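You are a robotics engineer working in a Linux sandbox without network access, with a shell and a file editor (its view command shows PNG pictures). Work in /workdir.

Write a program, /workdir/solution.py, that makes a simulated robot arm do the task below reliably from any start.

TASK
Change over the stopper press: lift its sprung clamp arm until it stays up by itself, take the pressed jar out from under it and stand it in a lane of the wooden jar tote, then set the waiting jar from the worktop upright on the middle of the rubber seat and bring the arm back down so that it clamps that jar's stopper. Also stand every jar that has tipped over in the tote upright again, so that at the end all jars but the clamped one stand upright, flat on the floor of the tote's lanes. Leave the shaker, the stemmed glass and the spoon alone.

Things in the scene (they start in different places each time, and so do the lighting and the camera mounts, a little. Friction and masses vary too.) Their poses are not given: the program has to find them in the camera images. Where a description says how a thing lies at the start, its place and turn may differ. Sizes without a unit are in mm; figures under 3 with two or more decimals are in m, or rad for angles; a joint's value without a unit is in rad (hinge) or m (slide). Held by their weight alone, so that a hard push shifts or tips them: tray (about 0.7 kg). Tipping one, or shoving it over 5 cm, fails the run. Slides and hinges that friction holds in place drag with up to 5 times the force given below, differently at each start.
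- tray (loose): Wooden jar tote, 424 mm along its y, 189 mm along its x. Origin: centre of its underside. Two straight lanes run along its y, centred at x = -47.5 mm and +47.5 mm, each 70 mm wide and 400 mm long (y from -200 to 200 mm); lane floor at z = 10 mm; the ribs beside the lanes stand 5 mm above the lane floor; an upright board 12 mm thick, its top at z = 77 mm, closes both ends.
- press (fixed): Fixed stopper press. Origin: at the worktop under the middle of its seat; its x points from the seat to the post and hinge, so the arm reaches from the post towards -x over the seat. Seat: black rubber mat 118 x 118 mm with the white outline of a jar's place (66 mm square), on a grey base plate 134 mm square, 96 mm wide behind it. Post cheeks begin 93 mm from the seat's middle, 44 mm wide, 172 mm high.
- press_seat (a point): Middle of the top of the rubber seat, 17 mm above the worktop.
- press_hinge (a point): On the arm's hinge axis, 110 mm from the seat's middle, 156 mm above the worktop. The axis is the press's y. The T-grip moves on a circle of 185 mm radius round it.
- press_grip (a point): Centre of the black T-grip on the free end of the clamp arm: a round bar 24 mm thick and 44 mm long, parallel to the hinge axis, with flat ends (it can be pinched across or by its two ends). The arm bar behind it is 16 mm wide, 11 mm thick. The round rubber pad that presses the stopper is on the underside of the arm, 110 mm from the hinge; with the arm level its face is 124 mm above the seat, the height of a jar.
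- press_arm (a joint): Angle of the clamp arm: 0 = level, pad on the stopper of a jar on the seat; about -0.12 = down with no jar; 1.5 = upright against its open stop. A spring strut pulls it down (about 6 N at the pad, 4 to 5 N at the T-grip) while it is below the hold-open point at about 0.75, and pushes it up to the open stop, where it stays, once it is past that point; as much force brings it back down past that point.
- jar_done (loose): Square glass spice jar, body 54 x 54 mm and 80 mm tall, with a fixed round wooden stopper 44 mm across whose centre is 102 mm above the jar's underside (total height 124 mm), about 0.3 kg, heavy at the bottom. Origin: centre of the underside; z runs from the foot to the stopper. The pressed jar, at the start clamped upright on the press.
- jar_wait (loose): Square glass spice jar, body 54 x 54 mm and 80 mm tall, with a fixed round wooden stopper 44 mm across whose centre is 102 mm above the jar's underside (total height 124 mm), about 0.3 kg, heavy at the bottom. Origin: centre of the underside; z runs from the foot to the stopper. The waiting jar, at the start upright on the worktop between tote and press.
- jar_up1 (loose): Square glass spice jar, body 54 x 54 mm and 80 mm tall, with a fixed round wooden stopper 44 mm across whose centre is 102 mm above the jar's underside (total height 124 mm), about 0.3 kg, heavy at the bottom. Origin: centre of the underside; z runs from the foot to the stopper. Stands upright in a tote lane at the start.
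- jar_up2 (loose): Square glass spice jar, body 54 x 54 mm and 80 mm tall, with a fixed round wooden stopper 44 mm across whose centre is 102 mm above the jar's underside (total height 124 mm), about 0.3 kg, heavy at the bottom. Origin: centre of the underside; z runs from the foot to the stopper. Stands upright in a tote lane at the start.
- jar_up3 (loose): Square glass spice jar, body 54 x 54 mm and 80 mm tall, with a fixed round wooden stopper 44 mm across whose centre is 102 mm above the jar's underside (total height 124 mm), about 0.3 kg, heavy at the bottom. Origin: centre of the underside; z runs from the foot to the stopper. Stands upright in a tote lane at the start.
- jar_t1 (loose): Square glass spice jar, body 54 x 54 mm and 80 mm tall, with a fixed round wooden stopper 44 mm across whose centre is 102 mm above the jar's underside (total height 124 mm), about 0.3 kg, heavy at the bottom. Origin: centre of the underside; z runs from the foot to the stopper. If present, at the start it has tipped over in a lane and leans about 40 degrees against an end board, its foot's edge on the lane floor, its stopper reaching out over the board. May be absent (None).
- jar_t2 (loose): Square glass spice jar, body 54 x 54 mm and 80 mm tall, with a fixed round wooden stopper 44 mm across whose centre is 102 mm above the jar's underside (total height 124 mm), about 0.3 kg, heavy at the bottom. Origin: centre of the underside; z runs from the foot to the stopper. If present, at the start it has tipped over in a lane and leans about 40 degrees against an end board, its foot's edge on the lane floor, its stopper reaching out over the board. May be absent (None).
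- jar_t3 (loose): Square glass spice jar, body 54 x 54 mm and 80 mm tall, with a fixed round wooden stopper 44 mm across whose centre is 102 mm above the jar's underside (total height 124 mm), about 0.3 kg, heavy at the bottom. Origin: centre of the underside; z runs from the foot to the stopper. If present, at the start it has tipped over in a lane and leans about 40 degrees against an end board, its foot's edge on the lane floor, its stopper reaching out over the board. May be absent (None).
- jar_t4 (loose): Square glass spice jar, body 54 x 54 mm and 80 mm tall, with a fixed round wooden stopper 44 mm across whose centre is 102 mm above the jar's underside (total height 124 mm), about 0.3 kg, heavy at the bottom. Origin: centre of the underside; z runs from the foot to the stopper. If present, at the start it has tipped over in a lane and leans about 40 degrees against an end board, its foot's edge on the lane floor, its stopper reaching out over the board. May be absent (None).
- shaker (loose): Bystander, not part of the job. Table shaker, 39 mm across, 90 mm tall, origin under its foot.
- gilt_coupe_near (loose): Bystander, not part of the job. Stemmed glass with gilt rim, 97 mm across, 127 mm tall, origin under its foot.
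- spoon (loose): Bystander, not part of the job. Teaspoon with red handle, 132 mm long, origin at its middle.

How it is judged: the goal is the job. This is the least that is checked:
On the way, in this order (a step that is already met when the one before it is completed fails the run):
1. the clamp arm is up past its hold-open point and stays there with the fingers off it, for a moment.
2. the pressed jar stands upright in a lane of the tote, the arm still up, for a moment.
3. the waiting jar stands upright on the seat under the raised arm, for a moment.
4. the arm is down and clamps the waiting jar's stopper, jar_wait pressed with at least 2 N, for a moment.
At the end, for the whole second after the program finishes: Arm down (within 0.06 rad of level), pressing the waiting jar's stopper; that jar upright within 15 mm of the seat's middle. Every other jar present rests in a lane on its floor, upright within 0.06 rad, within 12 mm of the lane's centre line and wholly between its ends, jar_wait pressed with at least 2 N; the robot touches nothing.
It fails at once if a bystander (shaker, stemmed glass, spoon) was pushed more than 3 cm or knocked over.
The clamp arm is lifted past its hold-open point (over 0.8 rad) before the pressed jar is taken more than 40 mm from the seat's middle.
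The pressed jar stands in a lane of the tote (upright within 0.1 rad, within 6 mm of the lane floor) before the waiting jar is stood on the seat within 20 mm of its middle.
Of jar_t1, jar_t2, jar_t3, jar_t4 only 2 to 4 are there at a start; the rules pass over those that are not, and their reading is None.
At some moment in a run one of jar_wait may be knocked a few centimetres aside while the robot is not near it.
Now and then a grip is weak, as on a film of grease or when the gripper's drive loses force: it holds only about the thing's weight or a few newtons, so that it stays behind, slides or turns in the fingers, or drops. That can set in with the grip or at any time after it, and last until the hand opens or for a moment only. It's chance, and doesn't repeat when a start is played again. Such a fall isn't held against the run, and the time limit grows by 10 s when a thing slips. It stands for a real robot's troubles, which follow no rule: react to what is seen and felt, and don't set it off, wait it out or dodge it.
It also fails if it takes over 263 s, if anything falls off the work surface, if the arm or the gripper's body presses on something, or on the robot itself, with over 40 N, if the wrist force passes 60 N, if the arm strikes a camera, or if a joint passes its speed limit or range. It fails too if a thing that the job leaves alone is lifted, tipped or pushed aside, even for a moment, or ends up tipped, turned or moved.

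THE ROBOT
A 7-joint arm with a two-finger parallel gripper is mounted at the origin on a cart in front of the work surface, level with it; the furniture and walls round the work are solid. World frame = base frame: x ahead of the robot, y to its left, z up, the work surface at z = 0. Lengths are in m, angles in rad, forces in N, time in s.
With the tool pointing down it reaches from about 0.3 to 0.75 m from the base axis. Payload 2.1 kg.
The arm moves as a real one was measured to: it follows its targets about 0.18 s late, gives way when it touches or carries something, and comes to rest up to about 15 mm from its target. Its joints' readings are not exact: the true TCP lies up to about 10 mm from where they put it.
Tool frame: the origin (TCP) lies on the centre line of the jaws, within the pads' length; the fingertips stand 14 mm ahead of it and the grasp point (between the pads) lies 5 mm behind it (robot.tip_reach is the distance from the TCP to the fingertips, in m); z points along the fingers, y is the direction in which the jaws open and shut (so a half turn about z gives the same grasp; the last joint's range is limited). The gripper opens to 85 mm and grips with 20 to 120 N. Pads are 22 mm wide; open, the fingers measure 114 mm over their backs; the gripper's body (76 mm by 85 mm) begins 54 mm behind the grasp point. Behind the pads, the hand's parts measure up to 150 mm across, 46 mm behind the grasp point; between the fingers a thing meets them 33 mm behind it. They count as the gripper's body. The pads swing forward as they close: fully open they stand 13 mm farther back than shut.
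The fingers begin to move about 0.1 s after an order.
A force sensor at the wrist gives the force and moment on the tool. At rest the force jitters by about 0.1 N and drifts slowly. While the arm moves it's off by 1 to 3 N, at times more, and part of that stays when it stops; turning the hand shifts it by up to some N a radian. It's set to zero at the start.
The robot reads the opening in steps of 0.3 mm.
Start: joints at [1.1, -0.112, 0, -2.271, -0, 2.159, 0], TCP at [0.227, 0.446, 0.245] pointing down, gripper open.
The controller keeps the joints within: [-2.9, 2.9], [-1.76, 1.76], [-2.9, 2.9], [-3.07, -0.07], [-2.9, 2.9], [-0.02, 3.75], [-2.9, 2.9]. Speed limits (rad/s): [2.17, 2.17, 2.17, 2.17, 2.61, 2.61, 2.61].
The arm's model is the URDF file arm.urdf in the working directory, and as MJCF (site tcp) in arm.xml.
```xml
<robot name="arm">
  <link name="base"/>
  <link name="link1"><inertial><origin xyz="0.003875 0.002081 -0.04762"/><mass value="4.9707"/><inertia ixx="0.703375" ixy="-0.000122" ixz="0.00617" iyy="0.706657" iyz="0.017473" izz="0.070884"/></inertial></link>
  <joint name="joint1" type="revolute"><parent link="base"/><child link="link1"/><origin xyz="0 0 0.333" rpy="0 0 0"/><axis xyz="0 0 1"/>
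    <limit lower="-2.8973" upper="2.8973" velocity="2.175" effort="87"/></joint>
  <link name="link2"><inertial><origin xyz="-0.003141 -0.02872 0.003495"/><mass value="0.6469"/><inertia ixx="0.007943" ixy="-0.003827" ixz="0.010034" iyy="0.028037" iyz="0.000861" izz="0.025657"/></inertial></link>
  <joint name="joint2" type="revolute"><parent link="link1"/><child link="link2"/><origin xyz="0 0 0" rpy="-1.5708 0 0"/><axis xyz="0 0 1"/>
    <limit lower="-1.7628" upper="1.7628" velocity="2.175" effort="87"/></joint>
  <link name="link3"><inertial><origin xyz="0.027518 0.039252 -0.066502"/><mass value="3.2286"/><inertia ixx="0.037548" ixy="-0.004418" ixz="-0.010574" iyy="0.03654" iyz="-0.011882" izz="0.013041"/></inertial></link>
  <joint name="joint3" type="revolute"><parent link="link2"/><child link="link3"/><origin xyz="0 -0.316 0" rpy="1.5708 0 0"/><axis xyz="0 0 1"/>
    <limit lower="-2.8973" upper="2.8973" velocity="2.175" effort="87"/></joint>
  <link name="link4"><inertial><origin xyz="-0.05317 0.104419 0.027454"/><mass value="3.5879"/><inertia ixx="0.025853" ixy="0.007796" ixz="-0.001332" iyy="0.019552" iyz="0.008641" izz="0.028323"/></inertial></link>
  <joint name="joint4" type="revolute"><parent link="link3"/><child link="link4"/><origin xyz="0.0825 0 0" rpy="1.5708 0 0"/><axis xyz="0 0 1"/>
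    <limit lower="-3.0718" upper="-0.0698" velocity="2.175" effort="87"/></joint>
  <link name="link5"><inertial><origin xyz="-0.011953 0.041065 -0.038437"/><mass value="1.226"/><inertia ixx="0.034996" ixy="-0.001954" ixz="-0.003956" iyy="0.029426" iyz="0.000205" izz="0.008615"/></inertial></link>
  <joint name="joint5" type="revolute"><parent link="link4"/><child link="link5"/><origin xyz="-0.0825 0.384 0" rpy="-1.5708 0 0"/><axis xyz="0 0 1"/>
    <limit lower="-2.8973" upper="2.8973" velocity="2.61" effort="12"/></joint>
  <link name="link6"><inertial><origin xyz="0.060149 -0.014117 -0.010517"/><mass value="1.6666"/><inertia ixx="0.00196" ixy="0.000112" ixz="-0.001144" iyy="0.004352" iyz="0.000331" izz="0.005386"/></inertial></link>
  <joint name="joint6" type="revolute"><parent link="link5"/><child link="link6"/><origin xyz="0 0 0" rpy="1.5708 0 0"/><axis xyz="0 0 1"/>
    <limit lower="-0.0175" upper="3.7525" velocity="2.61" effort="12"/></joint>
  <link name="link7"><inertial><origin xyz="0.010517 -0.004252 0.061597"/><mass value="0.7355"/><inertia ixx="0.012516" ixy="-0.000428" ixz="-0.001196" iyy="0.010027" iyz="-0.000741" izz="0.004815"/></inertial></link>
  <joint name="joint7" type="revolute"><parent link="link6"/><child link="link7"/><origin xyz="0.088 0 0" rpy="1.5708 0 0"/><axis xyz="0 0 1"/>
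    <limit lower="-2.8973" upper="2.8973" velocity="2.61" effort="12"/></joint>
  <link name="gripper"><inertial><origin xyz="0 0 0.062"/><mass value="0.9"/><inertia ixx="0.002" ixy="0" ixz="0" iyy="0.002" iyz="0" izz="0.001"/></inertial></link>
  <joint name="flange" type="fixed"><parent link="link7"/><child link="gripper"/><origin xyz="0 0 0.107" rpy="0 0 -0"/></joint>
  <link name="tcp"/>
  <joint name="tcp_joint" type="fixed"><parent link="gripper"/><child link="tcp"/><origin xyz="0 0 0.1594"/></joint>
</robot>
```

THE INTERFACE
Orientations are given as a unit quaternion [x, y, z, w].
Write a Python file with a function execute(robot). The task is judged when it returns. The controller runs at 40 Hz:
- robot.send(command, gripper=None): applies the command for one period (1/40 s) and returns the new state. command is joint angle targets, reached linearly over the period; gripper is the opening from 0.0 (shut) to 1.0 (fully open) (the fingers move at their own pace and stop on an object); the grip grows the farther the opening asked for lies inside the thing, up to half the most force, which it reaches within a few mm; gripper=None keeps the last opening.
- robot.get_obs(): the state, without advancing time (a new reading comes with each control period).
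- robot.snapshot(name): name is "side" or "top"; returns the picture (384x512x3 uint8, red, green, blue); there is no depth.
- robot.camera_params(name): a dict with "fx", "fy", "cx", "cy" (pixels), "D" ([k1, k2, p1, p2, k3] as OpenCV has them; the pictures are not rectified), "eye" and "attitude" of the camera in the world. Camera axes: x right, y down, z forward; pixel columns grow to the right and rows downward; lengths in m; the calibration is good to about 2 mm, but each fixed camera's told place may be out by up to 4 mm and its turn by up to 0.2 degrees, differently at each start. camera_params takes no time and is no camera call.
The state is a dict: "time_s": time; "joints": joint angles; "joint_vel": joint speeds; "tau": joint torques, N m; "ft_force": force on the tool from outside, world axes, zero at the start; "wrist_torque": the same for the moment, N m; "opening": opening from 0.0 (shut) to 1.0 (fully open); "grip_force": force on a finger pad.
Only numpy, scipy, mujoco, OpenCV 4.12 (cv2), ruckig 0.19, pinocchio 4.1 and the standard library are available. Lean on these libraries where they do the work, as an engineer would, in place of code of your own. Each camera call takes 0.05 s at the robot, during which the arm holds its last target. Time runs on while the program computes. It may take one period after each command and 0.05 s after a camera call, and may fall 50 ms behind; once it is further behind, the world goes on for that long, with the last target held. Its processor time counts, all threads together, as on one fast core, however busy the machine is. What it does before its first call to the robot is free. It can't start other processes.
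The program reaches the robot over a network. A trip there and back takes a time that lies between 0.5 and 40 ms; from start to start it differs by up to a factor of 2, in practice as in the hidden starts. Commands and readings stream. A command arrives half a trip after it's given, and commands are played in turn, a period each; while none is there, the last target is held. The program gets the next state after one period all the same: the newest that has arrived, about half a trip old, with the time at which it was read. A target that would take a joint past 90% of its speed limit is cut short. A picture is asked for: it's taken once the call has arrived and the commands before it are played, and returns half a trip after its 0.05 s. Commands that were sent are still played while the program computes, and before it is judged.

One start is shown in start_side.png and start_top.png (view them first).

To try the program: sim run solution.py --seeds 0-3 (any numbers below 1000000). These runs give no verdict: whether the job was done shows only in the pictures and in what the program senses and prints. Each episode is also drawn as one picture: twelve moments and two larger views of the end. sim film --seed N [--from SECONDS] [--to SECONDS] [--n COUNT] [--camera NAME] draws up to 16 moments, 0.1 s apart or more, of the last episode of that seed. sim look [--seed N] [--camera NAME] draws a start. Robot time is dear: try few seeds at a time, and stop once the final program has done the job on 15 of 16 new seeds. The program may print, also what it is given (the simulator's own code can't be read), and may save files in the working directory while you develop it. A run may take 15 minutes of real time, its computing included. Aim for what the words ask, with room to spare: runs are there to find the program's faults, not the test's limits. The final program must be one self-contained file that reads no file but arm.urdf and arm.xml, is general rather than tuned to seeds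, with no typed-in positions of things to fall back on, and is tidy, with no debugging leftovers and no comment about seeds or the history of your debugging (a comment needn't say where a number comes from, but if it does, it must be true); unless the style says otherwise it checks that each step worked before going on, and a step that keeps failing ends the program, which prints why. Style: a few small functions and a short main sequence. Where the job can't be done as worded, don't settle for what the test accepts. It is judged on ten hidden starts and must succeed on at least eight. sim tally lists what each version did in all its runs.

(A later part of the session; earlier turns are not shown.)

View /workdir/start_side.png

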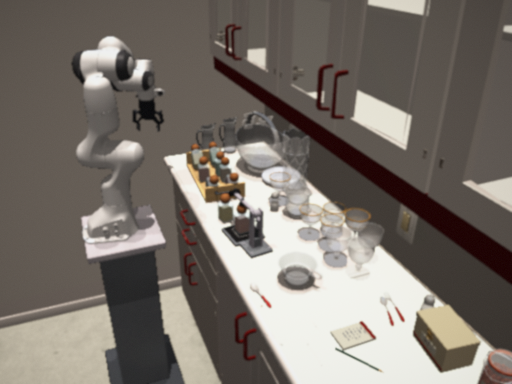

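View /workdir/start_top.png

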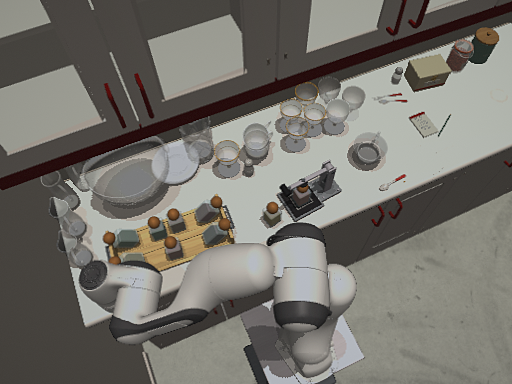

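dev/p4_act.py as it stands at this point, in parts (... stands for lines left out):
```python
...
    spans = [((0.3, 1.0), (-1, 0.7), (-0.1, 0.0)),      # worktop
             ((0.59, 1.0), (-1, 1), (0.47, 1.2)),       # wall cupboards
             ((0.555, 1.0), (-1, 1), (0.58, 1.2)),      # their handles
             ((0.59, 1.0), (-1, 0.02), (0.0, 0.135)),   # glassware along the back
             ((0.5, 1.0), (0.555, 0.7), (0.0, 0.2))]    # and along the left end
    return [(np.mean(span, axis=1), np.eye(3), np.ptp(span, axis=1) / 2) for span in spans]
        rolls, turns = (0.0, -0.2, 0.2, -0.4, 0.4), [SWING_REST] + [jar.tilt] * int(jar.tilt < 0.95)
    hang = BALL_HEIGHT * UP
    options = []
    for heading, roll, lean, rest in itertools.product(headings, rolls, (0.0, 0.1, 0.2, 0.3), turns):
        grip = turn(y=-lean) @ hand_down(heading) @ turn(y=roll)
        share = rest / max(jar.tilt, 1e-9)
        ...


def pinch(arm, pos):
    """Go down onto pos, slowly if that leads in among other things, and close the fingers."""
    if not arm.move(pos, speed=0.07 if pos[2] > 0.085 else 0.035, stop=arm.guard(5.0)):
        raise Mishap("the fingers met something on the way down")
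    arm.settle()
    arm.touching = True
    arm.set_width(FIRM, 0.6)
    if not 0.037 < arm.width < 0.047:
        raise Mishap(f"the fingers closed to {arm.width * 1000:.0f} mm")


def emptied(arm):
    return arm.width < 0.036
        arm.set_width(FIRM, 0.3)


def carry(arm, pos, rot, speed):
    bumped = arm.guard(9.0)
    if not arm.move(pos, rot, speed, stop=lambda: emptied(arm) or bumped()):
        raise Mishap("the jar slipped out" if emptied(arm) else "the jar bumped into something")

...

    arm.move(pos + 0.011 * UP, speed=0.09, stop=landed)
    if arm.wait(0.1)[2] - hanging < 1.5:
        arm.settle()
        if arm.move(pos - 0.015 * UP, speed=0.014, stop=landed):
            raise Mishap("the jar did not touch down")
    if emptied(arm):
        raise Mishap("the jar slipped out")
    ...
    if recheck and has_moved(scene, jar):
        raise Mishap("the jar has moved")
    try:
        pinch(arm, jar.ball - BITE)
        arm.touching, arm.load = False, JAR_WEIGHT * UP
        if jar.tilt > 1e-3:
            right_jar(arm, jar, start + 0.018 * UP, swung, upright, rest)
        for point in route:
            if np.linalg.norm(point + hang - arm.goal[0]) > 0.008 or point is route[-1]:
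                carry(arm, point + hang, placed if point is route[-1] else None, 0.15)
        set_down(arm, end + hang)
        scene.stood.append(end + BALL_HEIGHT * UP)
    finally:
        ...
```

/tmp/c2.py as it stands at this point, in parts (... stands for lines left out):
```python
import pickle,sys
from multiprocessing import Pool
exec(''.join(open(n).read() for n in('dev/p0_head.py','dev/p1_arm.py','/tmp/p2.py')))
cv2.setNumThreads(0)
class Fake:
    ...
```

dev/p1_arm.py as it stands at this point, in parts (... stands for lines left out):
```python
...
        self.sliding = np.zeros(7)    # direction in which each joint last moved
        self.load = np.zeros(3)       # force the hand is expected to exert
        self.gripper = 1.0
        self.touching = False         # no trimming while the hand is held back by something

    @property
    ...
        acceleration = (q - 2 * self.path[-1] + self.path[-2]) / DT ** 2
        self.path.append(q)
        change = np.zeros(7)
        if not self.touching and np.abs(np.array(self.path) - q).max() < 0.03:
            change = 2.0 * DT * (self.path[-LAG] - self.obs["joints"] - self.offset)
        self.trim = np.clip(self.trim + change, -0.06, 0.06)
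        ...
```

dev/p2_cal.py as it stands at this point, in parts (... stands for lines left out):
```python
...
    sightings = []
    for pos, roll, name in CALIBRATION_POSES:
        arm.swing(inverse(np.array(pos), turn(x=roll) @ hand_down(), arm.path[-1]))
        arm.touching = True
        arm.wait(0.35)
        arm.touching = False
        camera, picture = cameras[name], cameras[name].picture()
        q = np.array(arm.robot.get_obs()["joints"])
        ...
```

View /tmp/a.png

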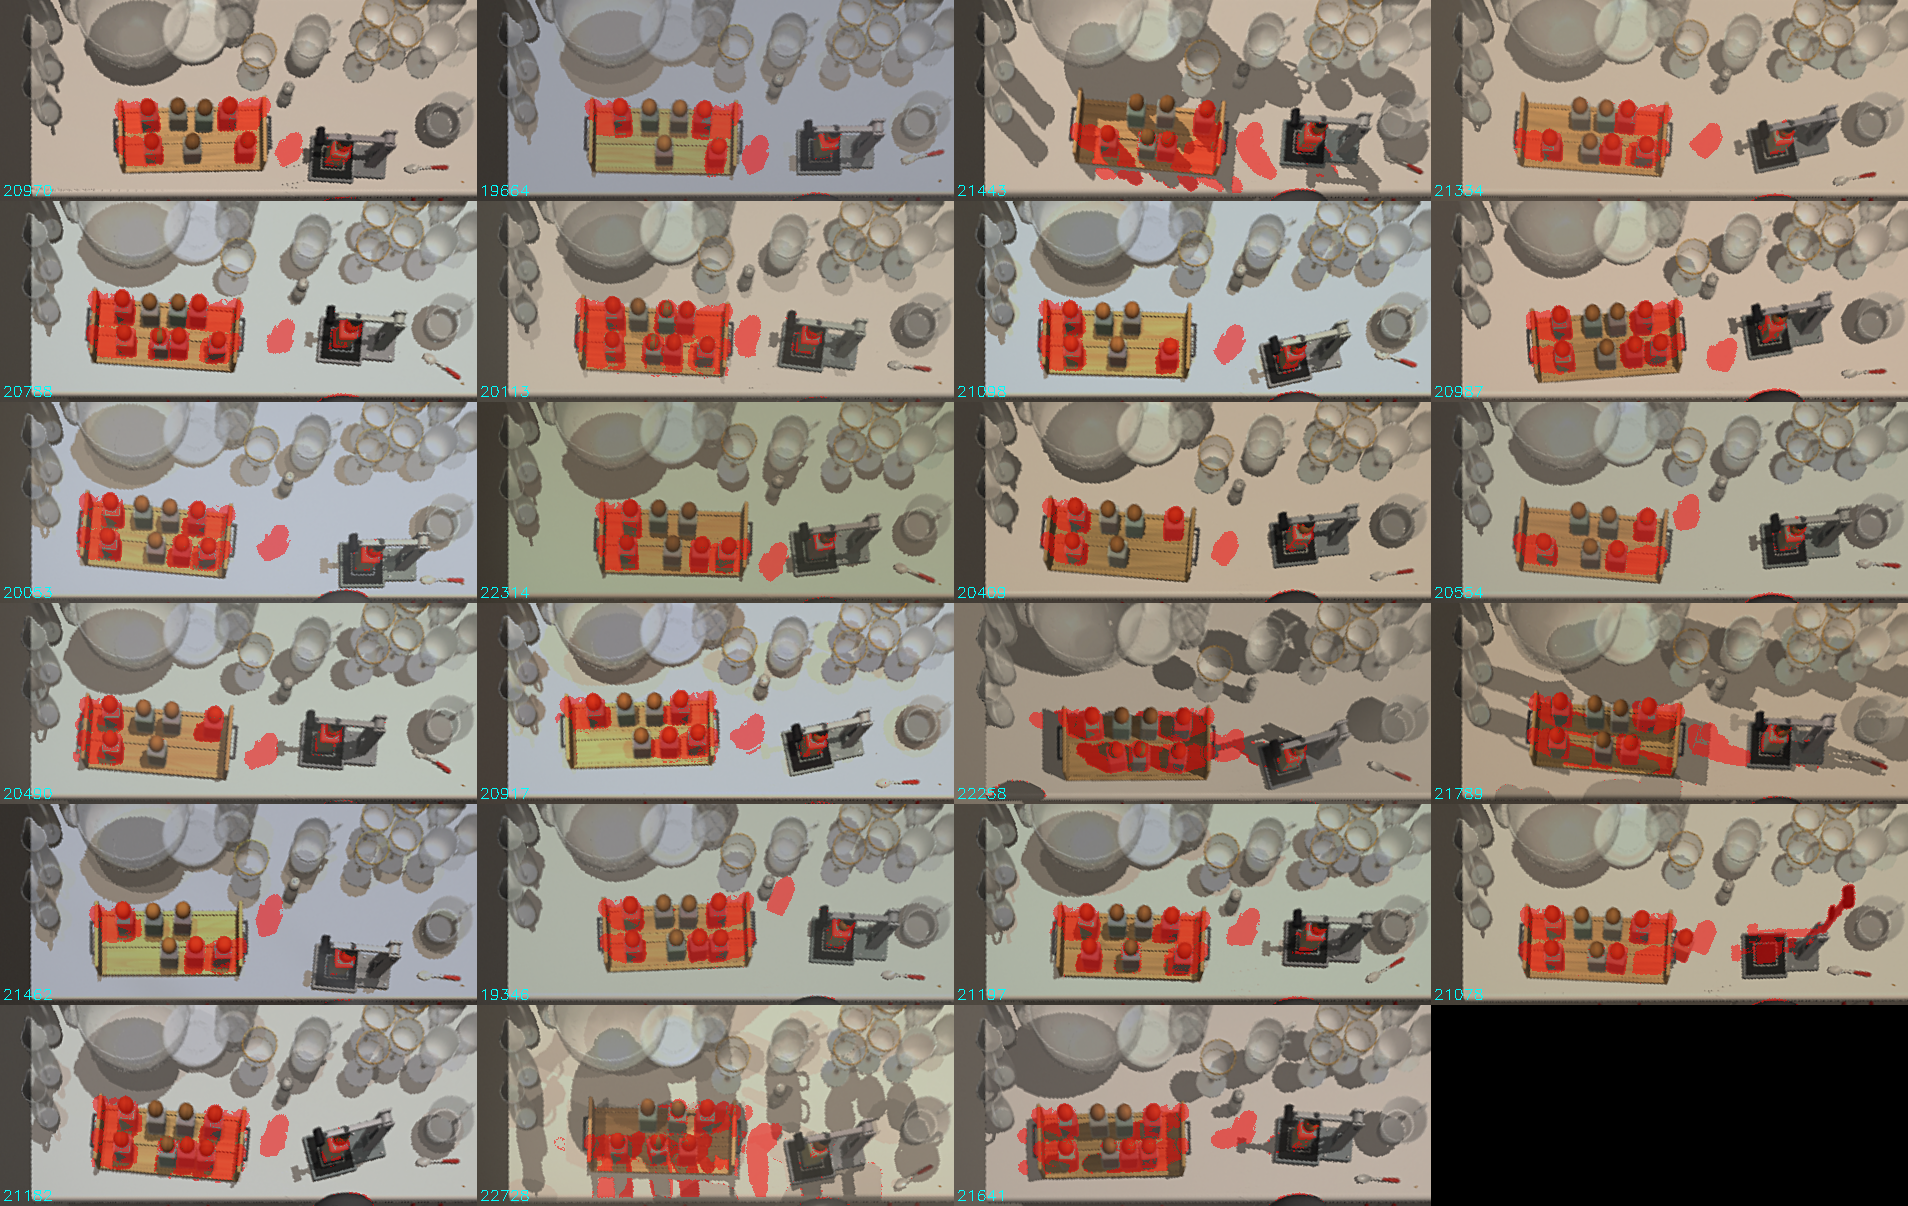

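```bash
cd /workdir; python - <<'E'
exec(open('dev/ed.py').read())
import re
f='dev/p4_act.py'
s=open(f).read();s=re.sub(r'\n *print\("   (landed|plan|changed)".*','',s);open(f,'w').write(s)
sub(f,("(0.0, 0.1, 0.2, 0.3), turns","(0.0, 0.1, 0.2, 0.3, 0.45), turns"),("(-1, 0.02), (0.0, 0.135)","(-1, 0.1), (0.0, 0.135)"),
('''and close the fingers."""''','''and close the fingers. Returns the force before."""'''),
("    arm.settle()\n    arm.touching = True\n    arm.set_width(FIRM, 0.6)","    arm.settle()\n    unloaded = arm.wait(0.1)\n    arm.touching = True\n    arm.set_width(FIRM, 0.6)"),
('''{arm.width * 1000:.0f} mm")\n''','''{arm.width * 1000:.0f} mm")\n    return unloaded\n'''),
("        pinch(arm, jar.ball - BITE)","        unloaded = pinch(arm, jar.ball - BITE)"))
between(f,"        for point in route:\n            if np.linalg","        set_down(arm, end",'''        if np.linalg.norm(route[0] + hang - arm.goal[0]) > 0.008:
            carry(arm, route[0] + hang, upright)
        arm.wait(0.2)
        if jar.tilt < 0.15 and (unloaded - arm.wait(0.1))[2] < JAR_WEIGHT / 3:
            raise Mishap("the jar stayed behind")
        for point in route[1:]:
            carry(arm, point + hang, placed if point is route[-1] else upright)
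''')
sub(f,("def carry(arm, pos, rot, speed):","def carry(arm, pos, rot):"),("arm.move(pos, rot, speed, stop","arm.move(pos, rot, 0.15, stop"))
for f in('dev/p1_arm.py','dev/p2_cal.py','dev/p4_act.py'):
    s=open(f).read()
    s=s.replace("self.touching = False         # no trimming while the hand is held back by something","self.trimming = True          # off while the hand is held back by something, or must keep still")
    s=s.replace("not self.touching","self.trimming").replace("arm.touching = True","arm.trimming = False").replace("arm.touching = False","arm.trimming = True").replace("arm.touching, arm.load = False,","arm.trimming, arm.load = True,")
    open(f,'w').write(s)
E
cat dev/p[0-4]_*.py > solution.py; cat solution.py | sed -n '330,1000p'; wc solution.py
```

```text
    for pos, roll, name in CALIBRATION_POSES:
        arm.swing(inverse(np.array(pos), turn(x=roll) @ hand_down(), arm.path[-1]))
        arm.trimming = False
        arm.wait(0.35)
        arm.trimming = True
        camera, picture = cameras[name], cameras[name].picture()
        q = np.array(arm.robot.get_obs()["joints"])
        shift = find_hand(camera, picture, backgrounds[name], q)
        if shift is not None:
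            sightings.append((camera, q, camera.project(hand_middle(q)) + shift))
    if len(sightings) < 5 or len({camera for camera, _, _ in sightings}) < 2:
        raise Failure("the cameras do not see the hand well enough to calibrate")
    offset, misfit = adjust(list(cameras.values()), sightings)
    print(f"calibrated on {len(sightings)} views, misfit {misfit.std():.2f} px")
    arm.path = deque([q + offset for q in arm.path], maxlen=arm.path.maxlen)
    arm.offset = offset


# ---------------------------------------------------------------- the things and how to find them

WORK_AREA = (0.30, 0.68), (-0.45, 0.58)   # x and y range of the worktop that is searched
BALL_RADIUS, BALL_HEIGHT, JAR_HALF = 0.022, 0.102, 0.027
LANES, LANE_HALF, LANE_END, LANE_FLOOR, BOARD_TOP = (-0.0475, 0.0475), 0.035, 0.2, 0.010, 0.077
SEAT_TOP, HINGE, GRIP_RADIUS = 0.017, np.array([0.110, 0.0, 0.156]), 0.185
EMPTY_STOP, OPEN_STOP = -0.12, 1.5
GLASS, FILL = (0.0255, 0.001, 0.075), (0.0215, 0.004, 0.063)   # half width, bottom and top of a jar as they show
SURE = 0.73   # likeness above which a stopper is beyond doubt
CUBE_FACES = np.r_[np.eye(3), -np.eye(3)]
CUBE_EDGES = np.array([(a, b) for a, b in itertools.combinations(box((-1, 1), (-1, 1), (-1, 1)), 2) if a @ b == 1])
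CUBE_SPOTS = np.array([face + np.roll(box([0], (-0.7, 0, 0.7), (-0.7, 0, 0.7)), i, 1) for i, face in enumerate(CUBE_FACES)])


@dataclass
class Frame:
    """Place and turn of a thing that stands flat on the worktop."""
    x: float
    y: float
    yaw: float

    def world(self, local):
        return np.asarray(local) @ turn(z=self.yaw).T + [self.x, self.y, 0]

    def local(self, world):
        return (np.asarray(world) - [self.x, self.y, 0]) @ turn(z=self.yaw)


@dataclass
class Jar:
    ball: np.ndarray
    rot: np.ndarray

    @property
    def foot(self):
        return self.ball - BALL_HEIGHT * self.rot[:, 2]

    @property
    def middle(self):
        return self.foot + 0.04 * self.rot[:, 2]

    @property
    def tilt(self):
        return np.arccos(min(self.rot[2, 2], 1.0))

    @property
    def yaw(self):
        """Heading of a side face once the jar hangs upright."""
        face = turn(*swivel(self.rot[:, 2], UP)) @ self.rot[:, 0]
        return np.arctan2(face[1], face[0])


class View:
    """One picture. Ratios of colours are used because shadows hardly change them."""

    def __init__(self, camera, picture):
        self.camera, self.colour = camera, np.log(picture + 6)
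        self.brightness = self.colour.mean(2)
        self.redness = self.colour[..., 0] - self.colour[..., 1]
        self.warmth = self.colour[..., 0] - self.colour[..., 2]

    def across(self, image, edges, count, gap=0.8):
        """Steps in image, left minus right, at points along edges (..., 2, 3); those points; edge lengths."""
        ends = self.camera.project(edges)
        along = ends[..., 1:, :] - ends[..., :1, :]
        length = np.linalg.norm(along, axis=-1)
        points = ends[..., :1, :] + along * ((np.arange(count) + 0.5) / count)[:, None]
        left = gap * along[..., ::-1] * [1, -1] / (length[..., None] + 1e-9)
        return sample(image, points + left) - sample(image, points - left), points, length

    def plan(self, image, height, cell=0.004):
        """The work area at a height, seen from straight above; and the place of each cell."""
        grid = np.stack(np.meshgrid(*[np.arange(*span, cell) for span in WORK_AREA], [height], indexing="ij"), -1)[:, :, 0]
        return sample(image, self.camera.project(grid)), grid


def sample(image, pixels):
    flat = pixels.reshape(-1, 2).astype(np.float32)
    padded = np.resize(flat, (len(flat) // 512 + 1, 512, 2))
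    values = cv2.remap(image, padded, None, cv2.INTER_LINEAR, borderMode=cv2.BORDER_REPLICATE)
    return values.reshape(-1, *image.shape[2:])[:len(flat)].reshape(pixels.shape[:-1] + image.shape[2:])


def climb(score, guess, step, rounds, reach=2):
    """Maximise score over ever finer grids; returns the best parameters and their score."""
    grid = np.array(list(itertools.product(range(-reach, reach + 1), repeat=len(guess))))
    for k in range(rounds):
        trials = guess + grid * np.array(step) / 2 ** k
        scores = score(trials)
        guess = trials[scores.argmax()]
    return guess, scores.max()


def fit_outline(view, image, edges, guess, step, scale, gap=0.8):
    """Pose (x, y, yaw) at which image is higher to the left of the model's edges than to their right."""
    def score(poses):
        rots = Rotation.from_rotvec(poses[:, 2:] * UP).as_matrix()
        placed = np.einsum("nij,sej->nsei", rots, edges) + (poses * [1, 1, 0])[:, None, None]
        steps, _, length = view.across(image, placed, 16, gap)
        return (np.tanh(steps / scale) * length).mean((1, 2)) / length.mean((1, 2))
    return climb(score, np.array(guess), step, 4)


def chain(*corners):
    """Edges through corners given in mm."""
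    return np.array(list(zip(corners, corners[1:]))) / 1000


def find_tote(view):
    warmth, grid = view.plan(view.warmth, LANE_FLOOR)
    wood = (warmth > np.percentile(warmth, 30) + 0.24).astype(np.uint8)
    wood = cv2.morphologyEx(wood, cv2.MORPH_OPEN, np.ones((3, 3)))
    slab = np.ones((47, 106), np.float32)
    row, column = np.unravel_index(cv2.filter2D(wood.astype(np.float32), -1, slab, borderType=cv2.BORDER_CONSTANT).argmax(), wood.shape)
    guess = [*grid[row, column, :2], 0.0]
    sides = [chain((-94.5, 212, 3), (-94.5, 0, 3), (-94.5, -212, 3)), chain((94.5, -200, 15), (94.5, 0, 15), (94.5, 200, 15)),
             chain((-94.5, -212, 77), (94.5, -212, 77)), chain((94.5, 212, 77), (-94.5, 212, 77))]
    for step, gap in (((0.012, 0.012, 0.1), 5), ((0.006, 0.006, 0.03), 2.5), ((0.003, 0.003, 0.015), 1.2), ((0.0015, 0.0015, 0.008), 0.7)):
        guess, quality = fit_outline(view, view.warmth, np.concatenate(sides), guess, step, 0.5, gap)
    if quality < 0.25:
        raise Failure("the tote is not to be seen")
    return Frame(*guess)


def find_press(view):
    brightness, grid = view.plan(view.brightness, SEAT_TOP)
    row, column = np.unravel_index(cv2.blur(brightness, (29, 29)).argmin(), brightness.shape)
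    mat = chain((59, -20, 17), (59, -59, 17)), chain((59, -59, 12), (0, -59, 12), (-59, -59, 12), (-59, -20, 12), (-59, 20, 12))
    line = chain((-35, 33, 17), (-35, -35, 17), (33, -35, 17)), chain((33, -31, 17), (-31, -31, 17), (-31, 33, 17))
    plate = chain((67, -67, 0), (-67, -67, 0), (-67, 67, 0)), chain((140, -48, 0), (75, -48, 0))
    edges = np.concatenate([*mat, *line, *plate])
    x, y = grid[row, column, :2]
    fits = [fit_outline(view, view.brightness, edges, (x + dx, y + dy, yaw - np.pi / 2), (0.003, 0.003, 0.04), 0.6)
            for dx in (-0.012, 0, 0.012) for dy in (-0.012, 0, 0.012) for yaw in (-0.3, -0.1, 0.1, 0.3)]
    pose, quality = max(fits, key=lambda fit: fit[1])
    if quality < 0.35:
        raise Failure("the press is not to be seen")
    return Frame(*pose)


def ball_rim(view, pixels, radius):
    """How much redder it is inside than outside, all round circles about pixels."""
    around = pixels[..., None, :]
    return sample(view.redness, around + disc(radius - 0.9, 32)) - sample(view.redness, around + disc(radius + 0.9, 32))


def ball_size(view, point):
    return BALL_RADIUS * view.camera.focal[0] / ((point - view.camera.eye) @ view.camera.rot[:, 2])


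def find_balls(view):
    """Pixels that may show a stopper, each with how like one it is in rim and colour (up to 1)."""
    def roundness(pixels, radius):
        rim = ball_rim(view, pixels, radius)
        return (0.75 * np.tanh(rim / 0.035) + 0.25 * np.tanh(rim / 0.25)).mean(-1)   # faint against wood, strong elsewhere

    redness, grid = view.plan(view.redness, BALL_HEIGHT, 0.003)
    red = cv2.blur(redness, (5, 5)) > np.percentile(redness, 30) + 0.12
    scores = np.zeros_like(redness)
    scores[red] = roundness(view.camera.project(grid[red]), 0.97 * ball_size(view, grid.mean((0, 1))))
    candidates = []
    for point in grid[(scores > 0.35) & (scores == cv2.dilate(scores, np.ones((11, 11))))]:
        radius = ball_size(view, point)
        pixel, score = climb(lambda pixels: roundness(pixels, radius), view.camera.project(point), (0.5, 0.5), 3)
        candidates.append((score, np.median(sample(view.redness, pixel + disc(3))), pixel))
    shade = np.median([inside for _, inside, _ in sorted(candidates, key=lambda c: -c[0])[:5]])
    rated = [(pixel, score - 6 * max(abs(inside - shade) - 0.025, 0)) for score, inside, pixel in candidates]
    return [(pixel, likeness) for pixel, likeness in rated if likeness > 0.25]


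def bare_ground(view, tote, press):
    """1 where the picture shows the tote's wood, the lit worktop or the rubber mat, 0 elsewhere."""
    def typical(image, points):
        return np.median(sample(image, view.camera.project(points)), axis=0)

    def looks_like(colour, tolerance):
        return np.clip(2 - np.abs(view.colour - colour).max(2) / tolerance, 0, 1)

    def within(frame, x, y, z):
        outline = view.camera.project(frame.world(box((-x, x), (-y, y), (0, z))))
        return cv2.fillConvexPoly(np.zeros_like(view.warmth), cv2.convexHull(outline.astype(np.int32)), 1)

    wood = typical(view.warmth, tote.world(box(np.linspace(-0.08, 0.08, 9), np.linspace(-0.18, 0.18, 19), [LANE_FLOOR])))
    mat = typical(view.colour, press.world(box(np.linspace(-0.05, 0.05, 11), [-0.048], [SEAT_TOP])))
    colours = view.plan(view.colour, 0.0)[0].reshape(-1, 3)
    worktop = np.median(colours[colours.sum(1) > np.percentile(colours.sum(1), 60)], axis=0)
    plain = worktop[0] - worktop[2]
    wooden = np.clip(((view.warmth - plain) / (wood - plain) - 0.6) / 0.25, 0, 1)
    return np.maximum.reduce([looks_like(worktop, 0.06), wooden * within(tote, 0.1, 0.215, BOARD_TOP),
                              looks_like(mat, 0.09) * within(press, 0.06, 0.06, SEAT_TOP)]).astype(np.float32)


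def jar_match(view, ground, pixel, shapes, balls, rots):
    """How well jars with these stopper places and orientations explain the picture round the stopper at pixel."""
    radius = ball_size(view, balls[0])
    towards = np.einsum("nij,ni->nj", rots, view.camera.eye - balls)
    facing = (towards[:, None] * CUBE_EDGES.mean(1) > 0.03).any(-1)

    def place(points, half, bottom, top):
        local = points * [half, half, (top - bottom) / 2] + ((top + bottom) / 2 - BALL_HEIGHT) * UP
        return local @ rots.transpose(0, 2, 1)[:, None] + balls[:, None, None]

    def uncovered(pixels):
        return np.linalg.norm(pixels - pixel, axis=-1) > radius + 1

    score = 0
    for shape in shapes:
        steps, points, length = view.across(view.colour, place(CUBE_EDGES, *shape), 6)
        steps -= 0.6 * steps.mean(-1, keepdims=True)   # shadow edges count less than colour edges
        steps *= uncovered(points)[..., None] / np.sqrt((steps ** 2).sum(-1, keepdims=True) + 0.2 ** 2)
        score += (np.linalg.norm(steps.mean(2), axis=-1) * length[..., 0] * facing).sum(1)
    points = view.camera.project(place(CUBE_SPOTS, *GLASS))
    bare = (sample(ground, points) * uncovered(points)).mean(-1)
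    return score - 25 * (bare * np.maximum(towards @ CUBE_FACES.T, 0)).sum(1)


def ball_shows(view, balls):
    """From 0 to 1: how much of a stopper the view shows at each of these places."""
    pixels, radius = view.camera.project(balls)[:, None], ball_size(view, balls[0])
    inside, outside = (sample(view.redness, pixels + disc(radius + gap)) for gap in (-2, 2))
    red = np.clip((inside - np.median(view.redness[::8, ::8]) - 0.2) / 0.1, 0, 1)
    return (red * np.clip((inside - outside) / 0.12, 0, 1)).mean(-1)


def fit_jar(view, side, ground, pixel, floor, least_lean):
    """Pose of the jar whose stopper is at pixel: standing, or fallen by least_lean or more (None: it stands).

    Also returns how well that pose matches the pictures.
    """
    in_tote = floor == LANE_FLOOR

    def pose(params):
        rots = (Rotation.from_rotvec(params * [1, 1, 0]) * Rotation.from_rotvec(params * UP)).as_matrix()
        height = BALL_HEIGHT * np.maximum(rots[:, 2, 2], 0) + JAR_HALF * np.abs(rots[:, 2, :2]).sum(1)
        return view.camera.lift(pixel, floor + height), rots

    def score(params):
        return jar_match(view, ground, pixel, [GLASS] if in_tote else [GLASS, FILL], *pose(params))

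    def best(trials, wobble):
        guess = trials[(score(trials) + 15 * ball_shows(side, pose(trials)[0])).argmax()]
        params, quality = climb(score, guess, (wobble, wobble, 0.06), 4, 1)
        balls, rots = pose(params[None])
        return Jar(balls[0], rots[0]), quality + 25 * ball_shows(side, balls)[0]

    # Only a rib of the tote can hold a standing jar at a slight tilt.
    stands, stands_quality = best(box([0], [0], np.arange(0, np.pi / 2, 0.08)), 0.05 if in_tote else 0.0)
    if least_lean is None:
        return stands, stands_quality
    lies, lies_quality = best(np.array([[-tilt * np.sin(way), tilt * np.cos(way), way] for tilt in np.arange(np.pi / 2, least_lean, -0.125)
                                        for way in np.arange(0, 2 * np.pi, 0.1)]), 0.05)
    return (lies, lies_quality) if lies_quality > stands_quality + 9 else (stands, stands_quality)


def grip_point(angle):
    """Centre of the T-grip in the press's frame."""
    return HINGE + GRIP_RADIUS * np.array([-np.cos(angle), 0.0, np.sin(angle)])


def raised_angle(view, start, press):
    """Angle at which the black T-grip shows where it did not at the start; 0 if the clamp arm is down."""
    angles = np.arange(0.3, OPEN_STOP + 0.11, 0.02)
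    spots = box((-0.005, 0.005), (-0.016, -0.008, 0.008, 0.016), [0])
    pixels = view.camera.project(press.world([grip_point(angle) + spots for angle in angles]))
    now, before = sample(view.brightness, pixels), sample(start.brightness, pixels)
    black = np.percentile(sample(start.brightness, view.camera.project(press.world(grip_point(0) + spots))), 75)
    shows = (np.clip(2 - (now - black) / 0.3, 0, 1) * np.clip((before - now) / 0.3, 0, 1)).mean(1)
    if shows.max() < 0.5:
        return 0.0
    return min(angles[shows > 0.8 * shows.max()].mean(), OPEN_STOP)


def clamped_ball(view, press):
    """Place of the stopper that peeps out from under the pad; None if there is none."""
    expected = press.world(UP * (SEAT_TOP + BALL_HEIGHT))
    radius, pixel = ball_size(view, expected), view.camera.project(expected)
    near = view.camera.project(expected - [0.01, 0, 0]) - pixel
    lower = disc(1, 32) @ near / np.linalg.norm(near) > 0.2
    pixel, rim = climb(lambda p: np.tanh(ball_rim(view, p, radius)[:, lower] / 0.15).mean(-1), pixel, (1, 1), 3, 5)
< truncated lines 298-356 >
...               jars.append(jar)
        return jars

    def squared(self, jar):
        """A jar that leans on an end board lies square to it."""
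        x, y, _ = jar.rot[:, 2] @ turn(z=self.tote.yaw)
        at_board = self.in_tote(jar.foot) and abs(self.tote.local(jar.ball)[1]) > 0.185
        if at_board and 0.55 < jar.tilt < 0.95 and abs(x) < 0.08:
            return Jar(jar.ball, turn(z=self.tote.yaw) @ turn(x=-np.sign(y) * jar.tilt))
        return jar

    def off_seat(self, point):
        return np.linalg.norm(self.press.local(point)[:2])

    def in_tote(self, point):
        return np.all(np.abs(self.tote.local(point)[:2]) < (0.1, LANE_END + 0.012))

    def floor(self, point):
        on_seat = np.abs(self.press.local(point)[:2]).max() < 0.067
        return SEAT_TOP if on_seat else LANE_FLOOR if self.in_tote(point) else 0.0

    def stands_in_lane(self, jar):
        """Upright, and so near a lane's middle that it cannot be resting on a rib."""
        x, y, _ = self.tote.local(jar.foot)
        sideways = abs((jar.rot[:, 2] @ turn(z=self.tote.yaw))[0])
        askew = max(abs(wrap(jar.yaw - self.tote.yaw, np.pi / 2)) - 0.08, 0)
        room = LANE_HALF - JAR_HALF * (1 + askew) - abs(abs(x) - LANES[1])
        return jar.tilt < 0.1 and sideways < 0.06 and room > 0.0005 and abs(y) < LANE_END - JAR_HALF + 0.004

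    def stands_on_seat(self, jar):
        return jar.tilt < 0.1 and self.off_seat(jar.ball) < (0.007 if self.angle > 0 else 0.012)


# ---------------------------------------------------------------- planning

CORRIDOR = 0.38, 0.50   # x range for carrying: off the worktop's edge and short of the glassware
SWING_REST = 0.12       # tilt that friction leaves to a jar swinging in a light pinch
HOVER = 0.18            # TCP height at which the empty hand clears every jar
# Hand and wrist as balls in the tool frame: x, y, z, radius.
HAND = np.array([(x * a, y * b, z, r) for a in (1, -1) for b in (1, -1) for x, y, z, r in
                 [(5, 38, 2, 6), (0, 39, -15, 11), (0, 50, -36, 13), (10, 25, -55, 10), (0, 54, -65, 11), (0, 55, -90, 10)]]
                + [(0, 0, -112, 40), (0, 0, -145, 40), (0, 0, -190, 46), (45, 45, -185, 28), (0, 0, -250, 48), (0, 0, -310, 48)]) / 1000


class Boxes:
    """Obstacles, each given as centre, orientation and half sizes."""

    def __init__(self, boxes):
        self.centre, self.rot, self.half = (np.array(column, float) for column in zip(*boxes))
        self.top = self.centre[:, 2] + (np.abs(self.rot[:, 2]) * self.half).sum(1)

    def distance(self, points):
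        """Signed distance from points (..., 1 or one per box, 3) to each box."""
        beyond = np.abs(np.einsum("...bi,bij->...bj", points - self.centre, self.rot)) - self.half
        return np.linalg.norm(np.maximum(beyond, 0), axis=-1) + np.minimum(beyond.max(-1), 0)


def things(scene, but):
    """Boxes for the tote, the press and all jars but one."""
    def part(frame, centre, half):
        return frame.world(np.array(centre) / 1000), turn(z=frame.yaw), np.array(half) / 1000

    boxes = [part(scene.tote, (0, 0, 7.5), (94.5, 212, 7.5)), part(scene.press, (0, 0, 8.5), (67, 67, 8.5)),
             part(scene.press, (118, 0, 86), (25, 22, 86)),
             (scene.press.world((HINGE + grip_point(scene.angle)) / 2), turn(z=scene.press.yaw) @ turn(y=scene.angle), (0.105, 0.022, 0.016))]
    for end in (-1, 1):
        boxes += [part(scene.tote, (0, 206 * end, 38.5), (94.5, 6, 38.5)), part(scene.tote, (0, 222 * end, 55), (50, 10, 6))]
    for jar in scene.jars:
        if jar is not but:
            boxes += [(jar.middle, jar.rot, (JAR_HALF, JAR_HALF, 0.04)), (jar.ball, jar.rot, (0.02, 0.02, BALL_RADIUS))]
    return boxes


def surroundings():
    """Boxes that bound the hand's working space."""
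    spans = [((0.3, 1.0), (-1, 0.7), (-0.1, 0.0)),      # worktop
             ((0.59, 1.0), (-1, 1), (0.47, 1.2)),       # wall cupboards
             ((0.555, 1.0), (-1, 1), (0.58, 1.2)),      # their handles
             ((0.59, 1.0), (-1, 0.1), (0.0, 0.135)),   # glassware along the back
             ((0.5, 1.0), (0.555, 0.7), (0.0, 0.2))]    # and along the left end
    return [(np.mean(span, axis=1), np.eye(3), np.ptp(span, axis=1) / 2) for span in spans]


def free_place(scene, jar):
    """Where in the tote to stand a jar: clear of the others, near it, and leaving room at the press's end."""
    boxes = Boxes(things(scene, jar)[4:])
    places = box(LANES, np.arange(-0.16, 0.161, 0.002), [LANE_FLOOR])
    gap = boxes.distance(scene.tote.world(places + 0.04 * UP)[:, None]).min(1) - JAR_HALF
    wish = scene.tote.local(jar.foot)
    if jar.tilt > 0.3 and scene.in_tote(jar.foot) and wish[1] < 0:
        wish[1] = -0.06
    cost = np.linalg.norm((places - wish) * [3 if scene.in_tote(jar.foot) else 0.5, 1, 0], axis=1) + 25 * np.maximum(0.021 - gap, 0)
    if gap[cost.argmin()] < 0.004:
        raise Failure("there is no room left in the tote")
    return scene.tote.world(places[cost.argmin()])


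def lowest_route(scene, jar, start, end):
    """Waypoints for the foot of a hanging jar, as low as what it passes allows, so that a drop does little harm."""
    boxes = Boxes(things(scene, jar))
    routes = [[start, end]] + [[start, np.array([x, y, 0]), end]
                               for x in np.linspace(*CORRIDOR, 6) for y in np.linspace(start[1], end[1], 5)]

    def rate(route):
        points = np.concatenate([np.linspace(a, b, 25) for a, b in zip(route, route[1:])]) * [1, 1, 0]
        from_ends = np.minimum(*(np.linalg.norm((points - p)[:, :2], axis=1) for p in (start, end)))
        near = boxes.distance(points[:, None] + boxes.centre * UP) < 0.03 + np.minimum(0.4 * from_ends, 0.024)[:, None]
        height = max(start[2], end[2], *boxes.top[near.any(0)]) + 0.019
        steps = np.linalg.norm(np.diff(points, axis=0), axis=1)
        astray = (points[1:, 0] > CORRIDOR[1] + 0.01) & ~np.array([scene.in_tote(p) for p in points[1:]])
        near_edge = max(0.42 - points[:, 0].min(), 0)
        return 6 * height + steps.sum() + 5 * steps[astray].sum() + 3 * near_edge + 0.03 * len(route), height

    (_, height), route = min(((rate(route), route) for route in routes), key=lambda rated: rated[0])
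    return [np.array([*point[:2], height]) for point in route]


def righting_pose(jar, foot, tilt):
    """Stopper place of a fallen jar that has come up to tilt on its way to standing at foot."""
    way = jar.rot[:, 2] * [1, 1, 0] / np.sin(jar.tilt)
    heel = foot + tilt / jar.tilt * (jar.foot - JAR_HALF * np.sin(jar.tilt) * UP - foot)
    return heel + BALL_HEIGHT * (np.sin(tilt) * way + np.cos(tilt) * UP) + JAR_HALF * np.sin(tilt) * UP


def choose_grasp(scene, jar, route, end, yaw):
    """Hand orientations for gripping, after the jar has swung, with it upright, and for setting it down at yaw.

    The hand turns a leaning jar upright. Where that needs too much room, the jar first swings by its weight
    about the line between the pads; the last value is the tilt then left for the hand to take out.
    """
    boxes = Boxes(things(scene, jar) + surroundings())
    tipping = swivel(UP, jar.rot[:, 2])
    squaring = turn(z=wrap(yaw - jar.yaw, np.pi / 2))
    headings, rolls, turns = np.arange(-np.pi, np.pi, np.pi / 12), [0.0], [jar.tilt]
    fallen, across = jar.tilt > 0.15, np.arctan2(tipping[1], tipping[0])
    if fallen:
        headings = [across + flip + skew for flip in (0, np.pi) for skew in (0, -0.15, 0.15)]
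        rolls, turns = (0.0, -0.2, 0.2, -0.4, 0.4), [SWING_REST] + [jar.tilt] * int(jar.tilt < 0.95)
    hang = BALL_HEIGHT * UP
    options = []
    for heading, roll, lean, rest in itertools.product(headings, rolls, (0.0, 0.1, 0.2, 0.3, 0.45), turns):
        grip = turn(y=-lean) @ hand_down(heading) @ turn(y=roll)
        share = rest / max(jar.tilt, 1e-9)
        swung = turn(*swivel(grip[:, 1], turn(*(tipping * (share - 1))) @ grip[:, 1])) @ grip
        upright = turn(*(-tipping * share)) @ swung
        placed = squaring @ upright
        poses = [(jar.ball, grip), (jar.ball - 0.04 * grip[:, 2], grip), (above(jar.ball, grip), grip),
                 (route[0] + hang, upright), (route[-1] + hang, placed), (end + hang, placed), (end * [1, 1, 0] + HOVER * UP, placed)]
        points = np.concatenate([pos + HAND[:, :3] @ rot.T for pos, rot in poses])
        gaps = (boxes.distance(points[:, None]) - np.tile(HAND[:, 3], len(poses))[:, None]).min(0)
        cost = ((np.maximum(0.012 - gaps, 0) / 0.01) ** 2).sum() + lean + abs(roll) + 0.04 * abs(wrap(heading, 2 * np.pi))
        if fallen:
            cost += 3 * abs(wrap(heading - across, np.pi)) + (rest < jar.tilt) + 2 * max(0.88 + placed[2, 2], 0) / 0.2
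        options.append((cost, poses, (grip, swung, upright, placed, rest)))
    for _, poses, grasp in sorted(options, key=lambda option: option[0]):
        try:
            q = reach(*poses[0])
            for pos, rot in poses[1:]:
                q = inverse(pos, rot, q)
        except Failure:
            continue
        return grasp
    raise Failure("a jar lies out of reach")


def above(pos, rot):
    """Where the approach to pos along the fingers begins."""
    return pos - rot[:, 2] * max(0.055, (HOVER - pos[2]) / -rot[2, 2])


# ---------------------------------------------------------------- doing

OPEN, FIRM, LIGHT = 0.066, 0.030, 0.0428   # openings asked for; stopper and T-grip are both 44 mm
JAR_WEIGHT = 3.4
BITE = 0.003 * UP   # how far the TCP goes below the middle of what it grips


class Mishap(Exception):
    """This try went wrong; look again and retry."""


def pinch(arm, pos):
    """Go down onto pos, slowly if that leads in among other things, and close the fingers. Returns the force before."""
    if not arm.move(pos, speed=0.07 if pos[2] > 0.085 else 0.035, stop=arm.guard(5.0)):
        raise Mishap("the fingers met something on the way down")
    arm.settle()
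    unloaded = arm.wait(0.1)
    arm.trimming = False
    arm.set_width(FIRM, 0.6)
    if not 0.037 < arm.width < 0.047:
        raise Mishap(f"the fingers closed to {arm.width * 1000:.0f} mm")
    return unloaded


def emptied(arm):
    return arm.width < 0.036


def let_go(arm):
    """Open the fingers and lift them clear."""
    arm.trimming = False
    arm.load = np.zeros(3)
    arm.set_width(OPEN, 0.5)
    arm.trimming = True
    pos = arm.goal[0]
    arm.move(pos + max(0.055, HOVER - pos[2]) * UP, speed=0.15)


def swing_clamp(arm, scene, angle):
    """Take the T-grip by its ends and lead the clamp arm round to angle."""
    press, start = scene.press, scene.angle
    rot = hand_down(press.yaw + np.pi / 2)

    def hold(at):
        return press.world(grip_point(at)) - BITE

    def aside(at):
        return above(hold(at), rot) - turn(z=press.yaw)[:, 0] * 0.08 * np.sin(at)

    arm.unpark(aside(start), rot)
    if start > 0:
        arm.move(above(hold(start), rot))
    try:
        pinch(arm, hold(start))
        jammed = arm.guard(25.0)
        if not arm.follow(lambda s: (hold(start + s * (angle - start)), rot), 1.0 + 1.8 * abs(angle - start),
                          stop=lambda: emptied(arm) or jammed()):
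            raise Mishap("the T-grip slipped out" if emptied(arm) else "the clamp arm jams")
        arm.wait(0.3)
    finally:
        let_go(arm)
        if arm.goal[0][2] > HOVER + 0.06:
            arm.move(arm.goal[0] - turn(z=press.yaw)[:, 0] * 0.08)


def has_moved(scene, jar):
    """Does the side camera show the stopper elsewhere than at the last look?"""
    before = scene.side
    now = View(before.camera, before.camera.picture())
    radius = ball_size(before, jar.ball)
    pixels = before.camera.project(jar.ball) + np.concatenate([disc(radius * share) for share in (0.5, 0.8, 1.1)])
    changed = np.abs(sample(now.redness, pixels) - sample(before.redness, pixels))
    return (changed > 0.11).mean() > 0.15


def right_jar(arm, jar, foot, swung, upright, rest):
    """Bring the held jar upright over foot."""
    def raise_by(tilt_from, tilt_to, rot):
        facing = arm.goal[1]
        spin = Rotation.from_matrix(rot @ facing.T).as_rotvec()
        arm.follow(lambda s: (righting_pose(jar, foot, tilt_from + s * (tilt_to - tilt_from)) - BITE, turn(*(s * spin)) @ facing),
                   0.6 + 1.6 * (tilt_from - tilt_to), stop=lambda: emptied(arm))

    if rest < jar.tilt:
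        arm.set_width(LIGHT, 0.2)
        raise_by(jar.tilt, rest, swung)
        arm.wait(0.3)
        arm.set_width(FIRM, 0.3)
    raise_by(rest, 0.0, upright)
    if rest > SWING_REST and not emptied(arm):   # lets it hang plumb should it have turned in the fingers
        arm.set_width(LIGHT, 0.7)
        arm.set_width(FIRM, 0.3)


def carry(arm, pos, rot):
    bumped = arm.guard(9.0)
    if not arm.move(pos, rot, 0.15, stop=lambda: emptied(arm) or bumped()):
        raise Mishap("the jar slipped out" if emptied(arm) else "the jar bumped into something")


def set_down(arm, pos):
    """Lower the jar to pos until the ground takes its weight."""
    hanging = arm.wait(0.35)[2]

    def landed():
        return arm.obs["ft_force"][2] - hanging > 2.6 or emptied(arm)

    arm.move(pos + 0.011 * UP, speed=0.09, stop=landed)
    if arm.wait(0.1)[2] - hanging < 1.5:
        arm.settle()
        if arm.move(pos - 0.015 * UP, speed=0.014, stop=landed):
            raise Mishap("the jar did not touch down")
    if emptied(arm):
        raise Mishap("the jar slipped out")


def move_jar(arm, scene, jar, end, yaw, recheck=False):
    """Stand a jar, whichever way it lies now, with its foot at end and its sides square to yaw."""
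    start = jar.foot + 0.04 * (1 - np.cos(jar.tilt)) * jar.rot[:, 2]
    start[2] = scene.floor(start)
    route = lowest_route(scene, jar, start, end)
    if jar.tilt < 0.06:   # too slight to be true
        jar.rot = turn(z=jar.yaw)
    grip, swung, upright, placed, rest = choose_grasp(scene, jar, route, end, yaw)
    hang = BALL_HEIGHT * UP - BITE
    arm.unpark(above(jar.ball, grip), grip)
    if recheck and has_moved(scene, jar):
        raise Mishap("the jar has moved")
    try:
        unloaded = pinch(arm, jar.ball - BITE)
        arm.trimming, arm.load = True, JAR_WEIGHT * UP
        if jar.tilt > 1e-3:
            right_jar(arm, jar, start + 0.018 * UP, swung, upright, rest)
        if np.linalg.norm(route[0] + hang - arm.goal[0]) > 0.008:
            carry(arm, route[0] + hang, upright)
        arm.wait(0.2)
        if jar.tilt < 0.15 and (unloaded - arm.wait(0.1))[2] < JAR_WEIGHT / 3:
            raise Mishap("the jar stayed behind")
        for point in route[1:]:
            carry(arm, point + hang, placed if point is route[-1] else upright)
        set_down(arm, end + hang)
        scene.stood.append(end + BALL_HEIGHT * UP)
    finally:
        if jar is scene.waiting:
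            scene.waiting = Jar(arm.pose[0], np.eye(3))
        let_go(arm)
 1062  6274 49650 solution.py
```

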